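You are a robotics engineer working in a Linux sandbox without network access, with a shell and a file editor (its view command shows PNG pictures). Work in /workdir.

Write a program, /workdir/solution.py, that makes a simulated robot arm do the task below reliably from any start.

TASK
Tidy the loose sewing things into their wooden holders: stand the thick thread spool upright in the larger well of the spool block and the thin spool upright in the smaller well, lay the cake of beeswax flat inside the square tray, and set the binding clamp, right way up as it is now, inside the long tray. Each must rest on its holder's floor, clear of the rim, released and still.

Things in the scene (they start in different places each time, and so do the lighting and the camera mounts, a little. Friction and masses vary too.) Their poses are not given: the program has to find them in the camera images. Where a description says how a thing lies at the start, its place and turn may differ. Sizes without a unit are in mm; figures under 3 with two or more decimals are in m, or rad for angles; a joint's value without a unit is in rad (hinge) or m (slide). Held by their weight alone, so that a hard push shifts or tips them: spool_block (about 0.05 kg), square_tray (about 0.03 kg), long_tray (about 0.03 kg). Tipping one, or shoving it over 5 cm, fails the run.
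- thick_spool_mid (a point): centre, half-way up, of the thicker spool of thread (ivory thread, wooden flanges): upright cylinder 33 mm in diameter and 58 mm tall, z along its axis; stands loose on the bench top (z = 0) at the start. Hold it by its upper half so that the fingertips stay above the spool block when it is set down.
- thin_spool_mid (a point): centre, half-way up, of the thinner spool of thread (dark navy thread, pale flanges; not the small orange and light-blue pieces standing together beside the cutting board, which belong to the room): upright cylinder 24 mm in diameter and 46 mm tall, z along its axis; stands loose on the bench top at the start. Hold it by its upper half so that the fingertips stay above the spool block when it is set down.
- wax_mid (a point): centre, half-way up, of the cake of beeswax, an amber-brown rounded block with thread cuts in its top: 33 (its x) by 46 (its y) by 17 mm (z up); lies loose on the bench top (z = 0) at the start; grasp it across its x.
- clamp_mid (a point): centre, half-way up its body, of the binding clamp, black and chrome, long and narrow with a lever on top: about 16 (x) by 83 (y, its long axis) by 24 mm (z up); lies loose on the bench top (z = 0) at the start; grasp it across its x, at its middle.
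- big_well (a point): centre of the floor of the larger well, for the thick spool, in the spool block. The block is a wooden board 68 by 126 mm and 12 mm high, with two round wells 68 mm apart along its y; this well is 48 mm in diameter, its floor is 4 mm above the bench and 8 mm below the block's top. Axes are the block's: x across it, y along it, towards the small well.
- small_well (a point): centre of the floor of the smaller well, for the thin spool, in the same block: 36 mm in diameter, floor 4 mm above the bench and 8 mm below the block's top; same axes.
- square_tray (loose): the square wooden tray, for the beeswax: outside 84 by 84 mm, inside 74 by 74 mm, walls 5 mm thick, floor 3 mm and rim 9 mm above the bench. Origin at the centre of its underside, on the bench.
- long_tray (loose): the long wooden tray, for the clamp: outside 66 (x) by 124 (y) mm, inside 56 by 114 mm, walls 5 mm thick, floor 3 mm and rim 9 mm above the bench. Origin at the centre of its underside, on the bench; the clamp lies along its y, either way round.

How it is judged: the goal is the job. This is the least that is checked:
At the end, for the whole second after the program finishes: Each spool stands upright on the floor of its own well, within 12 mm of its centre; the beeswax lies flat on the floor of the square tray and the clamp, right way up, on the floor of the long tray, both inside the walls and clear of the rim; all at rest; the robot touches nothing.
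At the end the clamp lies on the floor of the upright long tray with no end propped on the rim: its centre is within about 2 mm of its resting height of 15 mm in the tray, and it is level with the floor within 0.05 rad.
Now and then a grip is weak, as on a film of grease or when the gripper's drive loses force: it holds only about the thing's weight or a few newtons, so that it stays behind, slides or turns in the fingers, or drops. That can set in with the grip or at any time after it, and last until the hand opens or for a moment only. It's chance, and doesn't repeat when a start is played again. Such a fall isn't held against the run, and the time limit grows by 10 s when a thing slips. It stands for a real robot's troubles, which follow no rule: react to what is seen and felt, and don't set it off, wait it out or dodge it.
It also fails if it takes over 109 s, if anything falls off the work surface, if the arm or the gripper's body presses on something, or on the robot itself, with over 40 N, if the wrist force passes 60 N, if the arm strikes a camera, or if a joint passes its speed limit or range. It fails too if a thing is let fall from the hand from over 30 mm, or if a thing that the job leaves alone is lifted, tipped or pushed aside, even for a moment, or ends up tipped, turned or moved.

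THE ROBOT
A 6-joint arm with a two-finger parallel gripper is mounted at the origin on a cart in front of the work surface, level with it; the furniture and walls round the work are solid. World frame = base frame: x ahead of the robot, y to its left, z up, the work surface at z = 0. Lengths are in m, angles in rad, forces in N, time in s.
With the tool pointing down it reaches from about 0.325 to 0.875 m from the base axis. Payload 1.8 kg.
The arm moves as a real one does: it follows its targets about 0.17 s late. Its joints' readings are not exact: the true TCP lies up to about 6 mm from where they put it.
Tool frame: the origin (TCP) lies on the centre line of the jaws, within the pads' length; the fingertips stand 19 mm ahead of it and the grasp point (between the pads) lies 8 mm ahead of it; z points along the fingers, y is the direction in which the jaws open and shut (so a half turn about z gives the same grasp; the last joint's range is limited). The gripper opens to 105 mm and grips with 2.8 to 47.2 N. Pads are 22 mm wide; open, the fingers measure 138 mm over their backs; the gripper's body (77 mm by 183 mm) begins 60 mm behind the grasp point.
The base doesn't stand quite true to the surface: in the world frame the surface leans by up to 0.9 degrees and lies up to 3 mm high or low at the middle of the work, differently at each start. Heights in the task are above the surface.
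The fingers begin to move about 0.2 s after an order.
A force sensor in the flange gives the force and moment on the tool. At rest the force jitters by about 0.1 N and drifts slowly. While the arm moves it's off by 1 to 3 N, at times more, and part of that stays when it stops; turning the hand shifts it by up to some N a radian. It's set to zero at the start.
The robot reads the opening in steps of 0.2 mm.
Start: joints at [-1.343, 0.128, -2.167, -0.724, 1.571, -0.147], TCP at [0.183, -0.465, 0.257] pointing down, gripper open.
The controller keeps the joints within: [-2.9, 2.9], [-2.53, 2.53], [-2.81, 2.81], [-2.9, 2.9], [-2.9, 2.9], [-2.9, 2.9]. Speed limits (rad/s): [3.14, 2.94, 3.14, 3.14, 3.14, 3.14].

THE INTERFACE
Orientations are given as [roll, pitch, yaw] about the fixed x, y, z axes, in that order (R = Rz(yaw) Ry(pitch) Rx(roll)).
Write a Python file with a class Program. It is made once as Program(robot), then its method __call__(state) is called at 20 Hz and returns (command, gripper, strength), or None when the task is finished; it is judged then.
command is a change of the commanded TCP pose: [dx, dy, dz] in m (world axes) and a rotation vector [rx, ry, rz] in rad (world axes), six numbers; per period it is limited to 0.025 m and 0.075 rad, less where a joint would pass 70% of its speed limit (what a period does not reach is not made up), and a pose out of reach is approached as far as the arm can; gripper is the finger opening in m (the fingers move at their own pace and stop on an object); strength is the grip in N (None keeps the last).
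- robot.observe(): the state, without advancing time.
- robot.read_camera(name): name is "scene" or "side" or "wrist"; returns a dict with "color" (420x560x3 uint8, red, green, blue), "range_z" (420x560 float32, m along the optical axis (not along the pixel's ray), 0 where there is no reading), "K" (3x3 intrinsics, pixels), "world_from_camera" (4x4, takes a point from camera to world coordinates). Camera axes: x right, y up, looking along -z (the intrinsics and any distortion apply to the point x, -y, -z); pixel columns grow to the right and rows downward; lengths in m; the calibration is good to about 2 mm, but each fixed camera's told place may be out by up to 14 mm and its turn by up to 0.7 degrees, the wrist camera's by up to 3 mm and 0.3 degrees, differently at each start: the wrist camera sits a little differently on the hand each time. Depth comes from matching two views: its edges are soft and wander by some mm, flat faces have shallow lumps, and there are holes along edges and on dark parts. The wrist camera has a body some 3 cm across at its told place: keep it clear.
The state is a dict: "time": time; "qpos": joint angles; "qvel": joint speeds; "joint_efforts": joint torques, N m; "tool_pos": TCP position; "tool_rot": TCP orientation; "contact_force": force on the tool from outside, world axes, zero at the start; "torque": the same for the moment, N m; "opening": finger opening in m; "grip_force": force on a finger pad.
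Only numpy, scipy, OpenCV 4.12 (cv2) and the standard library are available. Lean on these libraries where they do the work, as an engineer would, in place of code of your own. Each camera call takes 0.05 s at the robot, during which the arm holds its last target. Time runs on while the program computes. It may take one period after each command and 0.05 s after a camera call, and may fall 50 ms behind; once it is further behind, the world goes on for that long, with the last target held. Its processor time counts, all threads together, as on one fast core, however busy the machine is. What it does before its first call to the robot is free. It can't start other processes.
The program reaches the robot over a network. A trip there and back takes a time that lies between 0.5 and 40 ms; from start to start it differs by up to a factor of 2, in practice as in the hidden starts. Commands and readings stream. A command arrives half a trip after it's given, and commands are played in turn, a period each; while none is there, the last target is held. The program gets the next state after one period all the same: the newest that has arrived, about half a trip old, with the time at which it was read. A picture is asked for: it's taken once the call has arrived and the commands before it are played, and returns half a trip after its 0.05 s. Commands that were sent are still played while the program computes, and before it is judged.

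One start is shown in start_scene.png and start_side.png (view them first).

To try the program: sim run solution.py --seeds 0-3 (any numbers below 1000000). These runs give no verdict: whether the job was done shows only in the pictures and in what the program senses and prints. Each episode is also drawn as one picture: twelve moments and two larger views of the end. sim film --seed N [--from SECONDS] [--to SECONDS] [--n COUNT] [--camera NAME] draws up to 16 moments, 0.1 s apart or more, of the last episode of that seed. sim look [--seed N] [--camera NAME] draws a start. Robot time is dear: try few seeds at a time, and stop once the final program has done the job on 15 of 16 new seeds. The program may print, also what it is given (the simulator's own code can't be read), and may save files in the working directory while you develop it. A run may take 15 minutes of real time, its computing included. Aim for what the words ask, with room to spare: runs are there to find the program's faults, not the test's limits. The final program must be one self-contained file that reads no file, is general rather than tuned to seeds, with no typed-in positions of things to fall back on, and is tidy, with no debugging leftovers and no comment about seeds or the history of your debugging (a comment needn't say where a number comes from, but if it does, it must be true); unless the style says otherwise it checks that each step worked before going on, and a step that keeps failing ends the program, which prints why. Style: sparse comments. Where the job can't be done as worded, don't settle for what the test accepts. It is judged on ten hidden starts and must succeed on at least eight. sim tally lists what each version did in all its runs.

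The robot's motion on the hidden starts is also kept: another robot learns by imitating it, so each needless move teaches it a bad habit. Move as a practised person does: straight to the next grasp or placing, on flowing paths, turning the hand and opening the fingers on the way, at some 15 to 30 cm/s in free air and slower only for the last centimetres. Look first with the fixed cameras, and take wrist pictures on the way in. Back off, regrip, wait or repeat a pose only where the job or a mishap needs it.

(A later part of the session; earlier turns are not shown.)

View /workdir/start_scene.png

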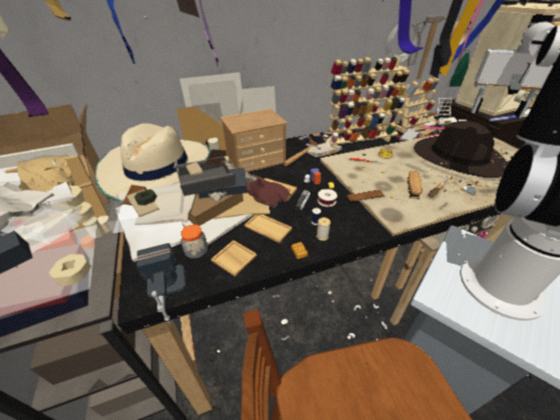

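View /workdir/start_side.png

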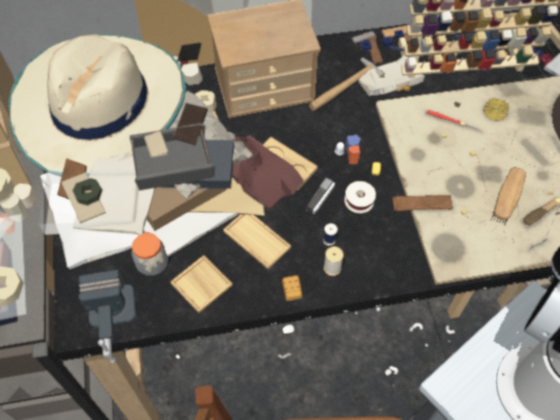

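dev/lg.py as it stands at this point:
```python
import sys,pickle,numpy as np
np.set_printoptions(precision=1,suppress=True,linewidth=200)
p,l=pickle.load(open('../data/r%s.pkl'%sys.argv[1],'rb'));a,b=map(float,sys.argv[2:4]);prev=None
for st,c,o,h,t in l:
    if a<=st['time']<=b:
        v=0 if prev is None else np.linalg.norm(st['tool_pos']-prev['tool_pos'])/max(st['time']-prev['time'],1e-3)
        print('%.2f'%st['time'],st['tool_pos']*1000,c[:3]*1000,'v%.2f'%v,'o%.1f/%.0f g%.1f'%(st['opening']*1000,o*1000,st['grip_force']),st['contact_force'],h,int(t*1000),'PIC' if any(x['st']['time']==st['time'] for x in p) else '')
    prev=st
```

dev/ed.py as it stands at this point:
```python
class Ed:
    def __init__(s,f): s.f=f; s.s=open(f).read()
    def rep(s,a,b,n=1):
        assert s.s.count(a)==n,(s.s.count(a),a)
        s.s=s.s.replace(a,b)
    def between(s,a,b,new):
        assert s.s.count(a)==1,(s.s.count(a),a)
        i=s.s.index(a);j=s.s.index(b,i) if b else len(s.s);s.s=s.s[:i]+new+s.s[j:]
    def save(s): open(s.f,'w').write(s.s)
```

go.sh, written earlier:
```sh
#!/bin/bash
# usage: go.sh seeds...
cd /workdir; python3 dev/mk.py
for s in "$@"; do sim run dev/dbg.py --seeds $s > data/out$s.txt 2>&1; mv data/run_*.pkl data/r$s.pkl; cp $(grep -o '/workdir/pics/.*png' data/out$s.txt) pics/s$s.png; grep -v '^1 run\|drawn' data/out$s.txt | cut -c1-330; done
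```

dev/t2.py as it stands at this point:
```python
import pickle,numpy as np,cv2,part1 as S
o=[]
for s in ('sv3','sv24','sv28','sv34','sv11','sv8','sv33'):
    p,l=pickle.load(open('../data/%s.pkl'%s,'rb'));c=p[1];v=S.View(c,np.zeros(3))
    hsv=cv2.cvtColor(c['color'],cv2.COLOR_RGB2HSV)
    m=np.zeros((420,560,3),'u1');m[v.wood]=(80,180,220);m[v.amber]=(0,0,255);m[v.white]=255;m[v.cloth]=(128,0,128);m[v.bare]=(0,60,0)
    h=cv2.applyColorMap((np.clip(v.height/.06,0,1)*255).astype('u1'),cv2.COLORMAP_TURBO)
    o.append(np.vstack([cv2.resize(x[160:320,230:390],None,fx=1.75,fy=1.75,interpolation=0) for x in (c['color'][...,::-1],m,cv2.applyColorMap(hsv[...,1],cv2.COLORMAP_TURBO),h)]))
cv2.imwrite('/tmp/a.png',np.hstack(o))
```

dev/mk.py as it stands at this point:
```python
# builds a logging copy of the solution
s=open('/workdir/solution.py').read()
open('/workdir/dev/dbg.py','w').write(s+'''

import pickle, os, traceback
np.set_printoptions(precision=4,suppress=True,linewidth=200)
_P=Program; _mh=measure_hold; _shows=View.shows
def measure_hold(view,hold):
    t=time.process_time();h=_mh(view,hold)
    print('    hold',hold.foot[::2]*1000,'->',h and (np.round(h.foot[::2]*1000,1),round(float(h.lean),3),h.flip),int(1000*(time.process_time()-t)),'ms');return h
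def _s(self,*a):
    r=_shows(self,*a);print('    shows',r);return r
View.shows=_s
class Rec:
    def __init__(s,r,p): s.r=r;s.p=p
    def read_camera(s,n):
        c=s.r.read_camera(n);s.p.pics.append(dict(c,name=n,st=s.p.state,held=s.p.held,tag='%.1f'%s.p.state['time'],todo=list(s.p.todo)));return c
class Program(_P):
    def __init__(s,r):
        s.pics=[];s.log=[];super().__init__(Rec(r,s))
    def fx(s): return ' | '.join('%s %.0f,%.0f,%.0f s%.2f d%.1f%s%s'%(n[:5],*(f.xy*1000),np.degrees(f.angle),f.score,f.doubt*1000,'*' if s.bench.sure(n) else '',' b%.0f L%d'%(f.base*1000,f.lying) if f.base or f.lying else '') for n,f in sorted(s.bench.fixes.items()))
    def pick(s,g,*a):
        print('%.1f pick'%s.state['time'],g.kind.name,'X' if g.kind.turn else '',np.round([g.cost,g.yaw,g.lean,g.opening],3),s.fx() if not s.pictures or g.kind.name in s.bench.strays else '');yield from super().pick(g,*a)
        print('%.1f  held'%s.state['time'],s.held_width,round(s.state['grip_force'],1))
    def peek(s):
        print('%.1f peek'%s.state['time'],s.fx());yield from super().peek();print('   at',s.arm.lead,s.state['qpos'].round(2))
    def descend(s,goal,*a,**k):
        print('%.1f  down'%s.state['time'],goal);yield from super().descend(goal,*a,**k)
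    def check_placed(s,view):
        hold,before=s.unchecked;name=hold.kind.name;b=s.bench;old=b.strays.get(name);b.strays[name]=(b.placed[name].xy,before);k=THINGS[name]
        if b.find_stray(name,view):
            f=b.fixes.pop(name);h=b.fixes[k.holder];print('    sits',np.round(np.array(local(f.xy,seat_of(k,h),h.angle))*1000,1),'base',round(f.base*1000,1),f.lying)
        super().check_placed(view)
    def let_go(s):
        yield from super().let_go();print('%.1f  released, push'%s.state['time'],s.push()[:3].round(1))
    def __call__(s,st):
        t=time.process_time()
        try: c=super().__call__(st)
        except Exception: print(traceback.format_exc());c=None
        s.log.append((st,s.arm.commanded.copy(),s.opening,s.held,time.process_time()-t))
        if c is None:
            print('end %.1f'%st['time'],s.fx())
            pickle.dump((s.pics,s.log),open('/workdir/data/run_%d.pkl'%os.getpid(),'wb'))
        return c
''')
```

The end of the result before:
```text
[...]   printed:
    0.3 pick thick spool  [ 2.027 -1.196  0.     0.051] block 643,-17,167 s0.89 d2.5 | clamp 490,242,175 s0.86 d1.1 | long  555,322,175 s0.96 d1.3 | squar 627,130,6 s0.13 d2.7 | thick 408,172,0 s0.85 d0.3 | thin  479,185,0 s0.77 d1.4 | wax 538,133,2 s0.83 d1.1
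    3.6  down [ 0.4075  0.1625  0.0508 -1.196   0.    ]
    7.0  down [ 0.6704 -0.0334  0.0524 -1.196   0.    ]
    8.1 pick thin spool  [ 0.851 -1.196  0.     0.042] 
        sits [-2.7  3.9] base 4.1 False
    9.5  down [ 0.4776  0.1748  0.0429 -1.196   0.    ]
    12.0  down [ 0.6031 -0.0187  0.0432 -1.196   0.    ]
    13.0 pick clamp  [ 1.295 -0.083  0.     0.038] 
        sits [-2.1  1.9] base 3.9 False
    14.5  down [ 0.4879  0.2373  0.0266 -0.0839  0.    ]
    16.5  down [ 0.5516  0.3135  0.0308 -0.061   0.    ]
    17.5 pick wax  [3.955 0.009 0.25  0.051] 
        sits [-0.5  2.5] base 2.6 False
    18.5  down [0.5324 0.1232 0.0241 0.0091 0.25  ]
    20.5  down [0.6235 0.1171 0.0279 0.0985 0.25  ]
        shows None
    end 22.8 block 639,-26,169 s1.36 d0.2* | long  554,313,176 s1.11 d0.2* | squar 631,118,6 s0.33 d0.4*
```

```bash
cd /workdir/dev; cat > ends.py <<'E'
import sys,cv2,numpy as np
im=[]
for s in sys.argv[1:]:
    x=cv2.imread('../pics/s%s.png'%s);y=np.hstack([cv2.resize(x[675:,:600],(400,300),interpolation=cv2.INTER_AREA),cv2.resize(x[780:1070,720:1030],(321,300),interpolation=cv2.INTER_CUBIC)]);cv2.putText(y,s,(5,25),0,.8,(0,255,0),2);im.append(y)
while len(im)%3: im.append(im[0]*0)
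cv2.imwrite('/tmp/a.png',np.vstack([np.hstack(im[i:i+3]) for i in range(0,len(im),3)]))
E
python3 ends.py 24 4 5 6 7 0 1 2 28 33 34 8; python3 lg.py 6 15.7 18.2; grep -n 'hold\|held' ../data/out24.txt | tail -3
```

View /tmp/a.png

```text
15.71 [397.5 182.2  44.9] [397.9 182.6  43.5] v0.00 o38.8/0 g0.0 [-5.5 -1.1  0.5] None 0 
15.76 [397.6 182.1  44.9] [397.9 182.6  43.5] v0.00 o31.6/0 g0.0 [-5.7 -1.1  0. ] None 0 
15.81 [397.6 182.   44.9] [397.9 182.6  43.5] v0.00 o23.1/0 g12.8 [-5.7 -2.1  1.4] None 0 
15.86 [397.7 182.   44.9] [397.9 182.6  43.5] v0.00 o22.9/0 g18.0 [-5.7 -1.1  1.7] None 0 
15.91 [397.7 182.   44.9] [397.9 182.6  44.1] v0.00 o22.9/0 g18.0 [-5.7 -0.9  2.8] thin spool 5 
15.96 [397.7 182.   44.9] [397.9 182.6  45.8] v0.00 o22.9/0 g18.0 [-6.2 -1.4  3.8] thin spool 0 
16.01 [397.7 182.   44.8] [397.9 182.6  49.2] v0.00 o22.9/0 g18.0 [-5.4 -1.3  0.3] thin spool 0 
16.06 [397.7 182.   44.8] [397.7 182.   44.7] v0.00 o23.3/37 g3.2 [-5.  -1.3  0.1] None 4 
16.11 [397.7 182.   44.8] [397.7 182.   44.6] v0.00 o23.3/37 g0.8 [-5.6 -0.8 -0.2] None 0 
16.16 [397.8 182.   45.1] [397.7 182.   44.3] v0.01 o23.3/37 g0.7 [-6.  -0.8  0. ] None 0 
16.21 [397.8 181.8  45.2] [397.7 182.   44. ] v0.00 o23.3/37 g0.6 [-5.4 -1.   0.5] None 0 
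16.26 [397.9 181.7  45.2] [397.7 182.   43.8] v0.00 o23.3/37 g0.6 [-5.2 -1.2  0.1] None 0 
16.31 [398.  181.6  45.2] [397.7 182.   43.6] v0.00 o26.5/0 g0.0 [-5.7 -1.2  0.4] None 3 
16.36 [398.  181.5  45.2] [397.7 182.   43.6] v0.00 o32.8/0 g0.0 [-5.5 -1.2  0.2] None 0 
16.41 [398.  181.5  45.2] [397.7 182.   43.6] v0.00 o35.4/0 g0.0 [-5.8 -1.2  0.2] None 0 
16.46 [398.  181.5  45.2] [397.7 182.   43.6] v0.00 o36.4/0 g0.0 [-5.5 -1.4  0.2] None 0 
16.51 [398.  181.5  45.2] [397.7 182.   43.6] v0.00 o36.8/0 g0.0 [-5.6 -1.4  0.3] None 0 
16.56 [398.  181.5  45.2] [397.7 182.   43.6] v0.00 o33.8/0 g0.0 [-5.4 -1.1  0.5] None 0 
16.61 [398.  181.5  45.2] [397.7 182.   43.6] v0.00 o26.5/0 g0.0 [-5.5 -1.5  0.2] None 0 
16.66 [398.  181.5  45.2] [397.7 182.   43.6] v0.00 o22.9/0 g18.0 [-5.7 -1.2  0.7] None 0 
16.71 [398.  181.5  45.2] [397.7 182.   43.6] v0.00 o22.9/0 g18.0 [-5.3 -1.6  0.8] None 0 
16.76 [398.  181.5  45.2] [397.7 182.   44.1] v0.00 o22.9/0 g18.0 [-5.6 -1.5  1. ] thin spool 6 
16.81 [398.  181.5  45.2] [397.7 182.   45.8] v0.00 o22.9/0 g18.0 [-5.5 -1.3  0.4] thin spool 0 
16.86 [398.  181.5  45.2] [397.7 182.   49.2] v0.00 o22.9/0 g18.0 [-5.5 -1.1  0.9] thin spool 0 
16.91 [398.  181.5  45.2] [397.7 182.   54.8] v0.00 o22.9/0 g18.0 [-5.3 -1.1  0.5] thin spool 0 
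16.96 [398.  181.5  45.2] [398.4 181.7  61.8] v0.00 o22.9/0 g18.0 [-5.6 -1.2  0.2] thin spool 0 
17.01 [397.6 181.4  45.4] [400.6 180.9  69.3] v0.01 o22.9/0 g18.0 [-5.6 -2.1 -0.6] thin spool 0 
17.06 [396.9 181.2  46.8] [405.  179.2  76.3] v0.03 o22.9/0 g18.0 [-6.1 -1.6 -1. ] thin spool 0 
17.11 [397.2 181.2  50.8] [412.4 176.4  81.9] v0.08 o22.9/0 g18.0 [-5.7 -0.8 -0.3] thin spool 0 
17.16 [397.9 180.7  56.6] [422.1 172.7  86.5] v0.12 o22.9/0 g18.0 [-5.6 -0.8 -0.7] thin spool 0 
17.21 [399.4 179.6  63.1] [433.4 168.3  90.4] v0.14 o22.9/0 g18.0 [-7.3 -1.2 -0.4] thin spool 1 
17.26 [403.8 178.1  70.1] [445.5 163.7  94. ] v0.17 o22.9/0 g18.0 [-6.9 -0.5  0. ] thin spool 0 
17.31 [410.9 176.   76.9] [457.7 159.   97.5] v0.20 o22.9/0 g18.0 [-6.5 -0.5  0.4] thin spool 24 PIC
17.43 [432.4 168.7  89. ] [469.9 154.4 100.8] v0.22 o22.9/0 g18.0 [-4.9 -0.8  0. ] thin spool 29 
17.48 [439.3 165.9  91.9] [482.1 149.7 103.9] v0.16 o22.9/0 g18.0 [-5.4 -0.7 -0.7] thin spool 25 
17.52 [446.  162.9  93.4] [494.4 145.  106.4] v0.15 o22.9/0 g18.0 [-5.6 -1.2 -0.8] thin spool 10 
17.57 [454.7 159.4  95.1] [506.8 140.2 108.2] v0.19 o22.9/0 g18.0 [-5.2 -1.5 -1.2] thin spool 0 
17.62 [465.1 155.5  97.5] [519.3 135.4 109.4] v0.23 o22.9/0 g18.0 [-6.2 -0.7 -1.2] thin spool 22 PIC
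17.74 [491.3 145.8 104.3] [531.9 130.6 110.1] v0.25 o22.9/0 g18.0 [-4.5 -2.   0.7] thin spool 25 
17.79 [499.3 142.6 106.8] [544.5 125.8 110.6] v0.18 o22.9/0 g18.0 [-5.5 -1.2 -0.2] thin spool 22 
17.84 [507.5 139.5 109.2] [557.1 121.  111. ] v0.18 o22.9/0 g18.0 [-6.8 -0.9 -0. ] thin spool 0 
17.89 [517.6 136.1 111.7] [569.2 116.4 111.4] v0.22 o22.9/0 g18.0 [-5.1 -1.6  0.6] thin spool 0 
17.94 [529.1 132.1 113.6] [580.  112.2 111.3] v0.24 o22.9/0 g18.0 [-6.1 -1.8 -0.4] thin spool 4 
17.99 [540.9 127.7 114.5] [588.8 108.9 110.3] v0.25 o22.9/0 g18.0 [-6.  -0.9  0.5] thin spool 0 
18.04 [552.8 123.1 114.8] [594.7 106.7 107.9] v0.25 o22.9/0 g18.0 [-4.9 -1.5  0. ] thin spool 0 
18.09 [564.2 118.6 114.8] [597.9 105.5 103.6] v0.25 o22.9/0 g18.0 [-4.9 -1.4 -0.3] thin spool 0 
18.14 [574.6 114.5 114.3] [599.3 105.   98. ] v0.22 o22.9/0 g18.0 [-4.3 -2.2  0.3] thin spool 0 
18.19 [583.3 111.  113.3] [599.6 104.9  91.4] v0.19 o22.9/0 g18.0 [-4.6 -1.9  0.6] thin spool 0 
35:    26.2  held 0.0804 17.8
36:        hold [-3.97   27.7342] -> (array([-3.8, 29.3]), 0.25, False) 7 ms
37:        hold [-3.849  29.3288] -> (array([-4.8, 29.1]), 0.25, False) 7 ms
```

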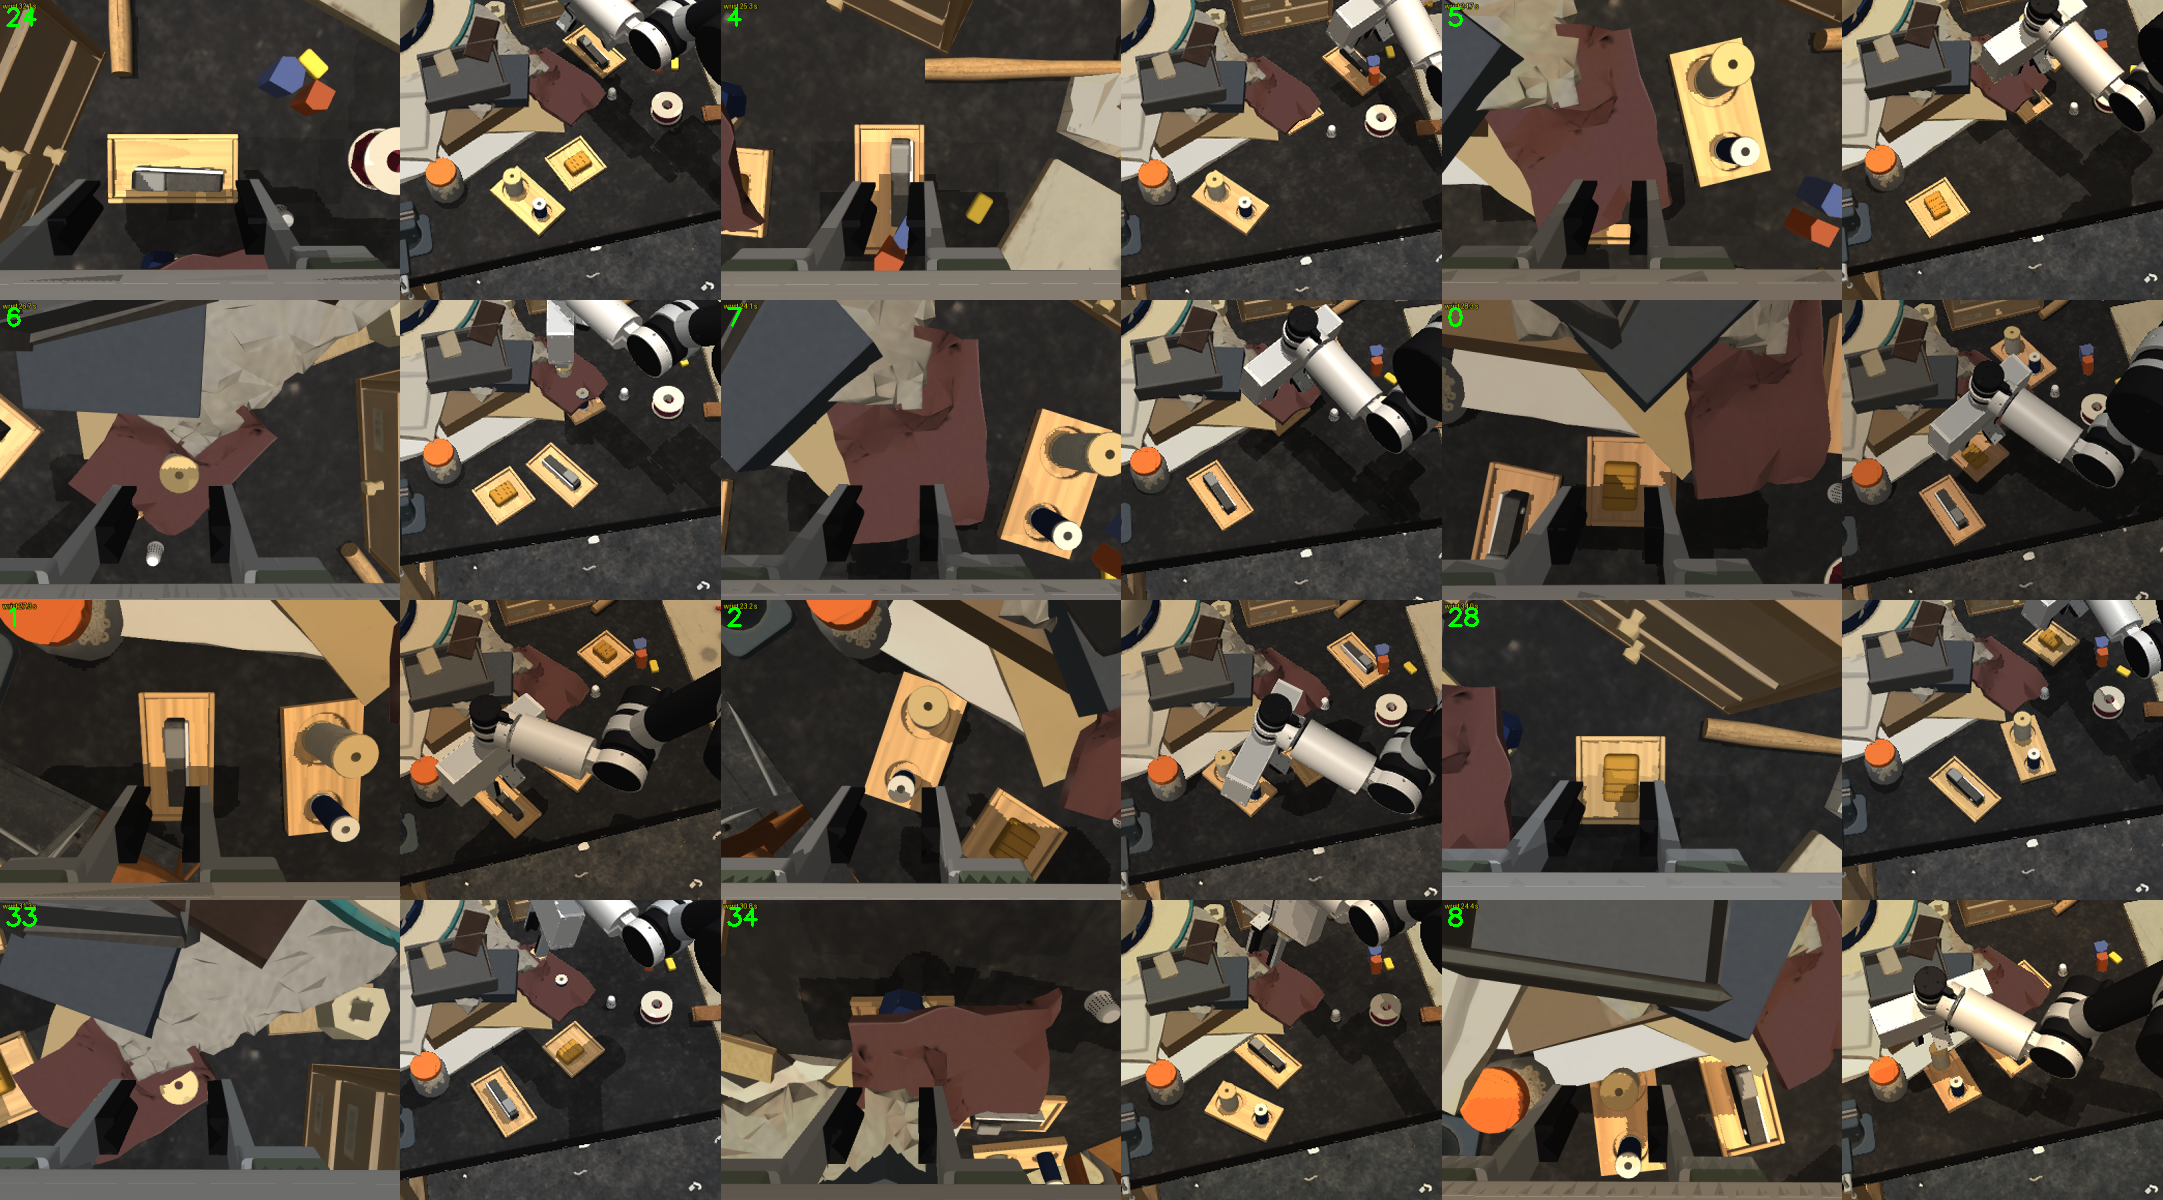

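```bash
cd /workdir/dev; python3 - <<'E'
from ed import Ed
e=Ed('mk.py')
e.rep("s=open('/workdir/solution.py').read()","import os\ns=open('/workdir/solution.py').read()+'\\nFAULTS=%s\\n'%os.environ.get('FAULTS','{}')")
e.rep("        s.log.append((st,",'''        if c is not None:
            if s.held and s.held in FAULTS and np.linalg.norm(st['tool_pos'][:2]-s.taken_at[:2])>FAULTS[s.held][1]:
                s.fault=[FAULTS.pop(s.held)[0],st['time'],s.held_width];print('%.1f  FAULT'%st['time'],s.fault[0],st['tool_pos'])
            f=getattr(s,'fault',None)
            if f and f[0]=='drop':
                if st['time']<f[1]+.14: c=(c[0],f[2]+.008,c[2])
                else: s.fault=None
            if f and f[0]=='weak':
                if s.opening==0: c=(c[0],c[1],3.)
                else: s.fault=None
        s.log.append((st,''')
e.save()
E
FAULTS="{'thick spool':('drop',.04),'wax':('drop',.03),'clamp':('weak',.03)}" ./go.sh 13 | grep -v 'shows True\|released'; FAULTS="{'thin spool':('drop',.03),'clamp':('drop',.02),'thick spool':('weak',.04)}" ./go.sh 30 | grep -v 'shows True\|released'
```

```text
seed 13: ran (28.85 s, 0.08 s of it while the program computed)
  peaks (forces smoothed over 0.04 s; joint_speed as a share of its limit): {'wrist_N': 18.43, 'joint_speed': 0.36}
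  printed:
    0.4 pick thin spool  [ 1.914 -1.196  0.     0.042] block 678,-40,175 s0.93 d1.2 | clamp 563,97,29 s0.56 d1.9 | long  521,308,5 s0.99 d1.4 | squar 520,184,80 s0.99 d1.2 | thick 388,137,0 s0.49 d1.1 | thin  480,100,0 s0.81 d0.0 | wax 410,205,112 s0.86 d0.8
    3.5  down [ 0.4875  0.102   0.0411 -1.196   0.    ]
    4.7  held 0.022914 18.0
        hold [-0.6125 44.209 ] -> (array([-1. , 43.8]), 0.0, False) 13 ms
        hold [-1.0359 43.8402] -> (array([-1.2, 43.9]), 0.0, False) 7 ms
    6.4  down [ 0.6499 -0.0326  0.0414 -1.196   0.    ]
    7.5 pick clamp  [1.235 0.363 0.    0.038] 
        sits [-1.4  3.9] base 4.0 False
    9.1  down [0.57   0.0975 0.0229 0.4249 0.    ]
    10.5  held 0.015879 18.0
        hold [-0.0685 27.1153] -> (array([-0.2, 27.4]), 0.0, False) 16 ms
    11.4  FAULT weak [0.565  0.1329 0.0943]
    The clamp: the grip has gone weak.
    The clamp: the grip has gone weak.
    The clamp: the grip has gone weak.
        hold [-0.1898 27.4104] -> (array([ 0. , 27.4]), 0.0, False) 19 ms
        hold [ 0.0079 27.4393] -> (array([ 0. , 27.5]), 0.0, False) 16 ms
    12.9  down [0.5289 0.3103 0.0275 0.0989 0.    ]
    13.9 pick thick spool  [ 0.756 -0.163  0.     0.051] 
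        sits [ 1.6 -2.2] base 2.4 False
    15.5  down [ 0.3975  0.1372  0.0514 -0.1629  0.    ]
    16.9  held 0.031959 18.0
        hold [-1.2783 53.4193] -> (array([-2.1, 52.9]), 0.0, False) 7 ms
    17.6  FAULT drop [0.4365 0.1133 0.0902]
    The thick spool: the grip has gone weak.
    The thick spool: it slipped from the fingers.
    19.1 pick thick spool  [ 0.149 -0.163  0.     0.051] block 686,-36,173 s1.50 d0.2* | long  529,310,5 s1.05 d0.2* | squar 529,187,82 s1.01 d0.1* | thick 499,85,152 s1.00 d1.0* | wax 419,205,112 s0.57 d1.8*
    19.3  down [ 0.5002  0.0858  0.0499 -0.1629  0.    ]
    20.7  held 0.031959 18.0
        hold [ 1.2716 52.4673] -> (array([ 0.3, 52. ]), 0.0, False) 11 ms
        hold [ 0.3492 52.03  ] -> (array([-0.1, 52. ]), 0.0, False) 11 ms
    22.0  down [ 0.7167 -0.0395  0.0499 -0.1629  0.    ]
    23.1 pick wax  [ 1.778 -1.19   0.     0.051] 
        sits [-2.3  0. ] base 4.0 False
    24.9  down [ 0.4185  0.2054  0.0245 -1.1905  0.    ]
    26.2  held 0.030753000000000003 17.9
        hold [-0.6076 26.3494] -> (array([-3.2, 26.8]), 0.0, False) 8 ms
    26.9  FAULT drop [0.4605 0.2011 0.062 ]
    26.9  down [ 0.528   0.1834  0.0268 -1.7149  0.    ]
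    The wax: it slipped from the fingers.
    Stopped: the hand met something
    end 27.5 block 686,-36,173 s1.50 d0.1* | long  529,311,5 s1.05 d0.2* | squar 528,187,82 s1.01 d0.1*
seed 30: stopped at 28.91 s: the arm or the gripper's body pressed on something with over 40 N (arm forearm on bench_c0) (28.91 s, 0.15 s of it while the program computed)
  peaks (forces smoothed over 0.04 s; joint_speed as a share of its limit): {'wrist_N': 16.12, 'joint_speed': 0.44}
  printed:
    0.5 pick thick spool  [ 2.33  -1.196  0.     0.051] block 672,-35,189 s0.91 d1.9 | clamp 451,57,90 s0.83 d1.6 | long  557,182,2 s0.98 d1.9 | squar 551,286,85 s0.98 d1.7 | thick 415,147,0 s0.70 d0.7 | thin  467,292,0 s0.77 d1.0 | wax 553,90,19 s0.92 d1.6
    3.6  down [ 0.4093  0.1426  0.0491 -1.196   0.    ]
    4.9  held 0.031959 18.0
        hold [-0.1986 52.7517] -> (array([-1.8, 54.1]), 0.0, False) 7 ms
    5.6  FAULT weak [0.4467 0.1247 0.0985]
    The thick spool: the grip has gone weak.
    5.9  down [ 0.4888  0.0754  0.0509 -1.0958  0.    ]
    7.2  down [ 0.4888  0.0754  0.0509 -1.0958  0.    ]
        hold [-1.7864 54.0889] -> (array([-1.4, 55. ]), 0.0, False) 7 ms
        hold [-1.3859 55.0086] -> (array([-1.5, 55.1]), 0.0, False) 11 ms
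    9.4  down [ 0.6944 -0.0322  0.0574 -0.9342  0.    ]
    10.4 pick thin spool  [ 1.385 -0.934  0.     0.042] 
        sits [-0.2  2.1] base 3.4 False
    12.7  down [ 0.4574  0.2903  0.0385 -0.9342  0.    ]
    14.0  held 0.022914 18.0
        hold [-0.1266 43.8716] -> (array([-0.7, 45. ]), 0.0, False) 11 ms
    14.6  FAULT drop [0.4786 0.26   0.0819]
    The thin spool: the grip has gone weak.
    The thin spool: it slipped from the fingers.
    15.9 pick clamp  [ 1.377 -1.658  0.     0.038] 
    16.6  down [ 0.44    0.0535  0.0229 -1.6581  0.    ]
    17.9  held 0.015879 18.0
        hold [-0.4803 27.0335] -> (array([ 0.5, 27.6]), 0.0, True) 15 ms
    18.7  FAULT drop [0.4575 0.0674 0.0632]
    The clamp: the grip has gone weak.
    The clamp: it slipped from the fingers.
    20.1 pick clamp  [ 1.876 -1.017  0.     0.038] block 660,-34,188 s1.43 d0.4* | clamp 506,106,122 s1.00 d1.0* | long  547,181,3 s1.35 d0.2* | squar 541,284,83 s1.27 d0.3* | thin  515,173,82 s1.00 d1.0* b1 L1 | wax 543,90,24 s0.63 d0.8*
    20.4  down [ 0.5051  0.1071  0.0235 -0.9884  0.    ]
    21.7  held 0.021306000000000002 18.0
        hold [-0.5181 27.213 ] -> (array([-1.6, 36.9]), -0.146, True) 15 ms
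        hold [-1.6356 36.8777] -> (array([-2.8, 37.1]), 0.135, False) 15 ms
    23.1  down [0.5453 0.181  0.0363 0.0531 0.1345]
    The clamp was stopped 4 mm above its seat.
        hold [-2.8372 37.1027] -> (array([-10.5,  36.4]), 0.503, False) 19 ms
        hold [-10.4932  36.3778] -> (array([-11.4,  35.9]), 0.503, False) 15 ms
    25.7  down [0.5402 0.181  0.0363 0.0652 0.5027]
    The clamp was stopped 5 mm above its seat.
        hold [-11.3643  35.9108] -> (array([-17.5,  33.7]), 0.818, False) 19 ms
        hold [-17.4938  33.7272] -> (array([-17.8,  33.2]), 0.818, False) 19 ms
    28.2  down [0.5356 0.1808 0.0353 0.0687 0.8184]
    The clamp was stopped 10 mm above its seat.
mv: cannot stat 'data/run_*.pkl': No such file or directory
```

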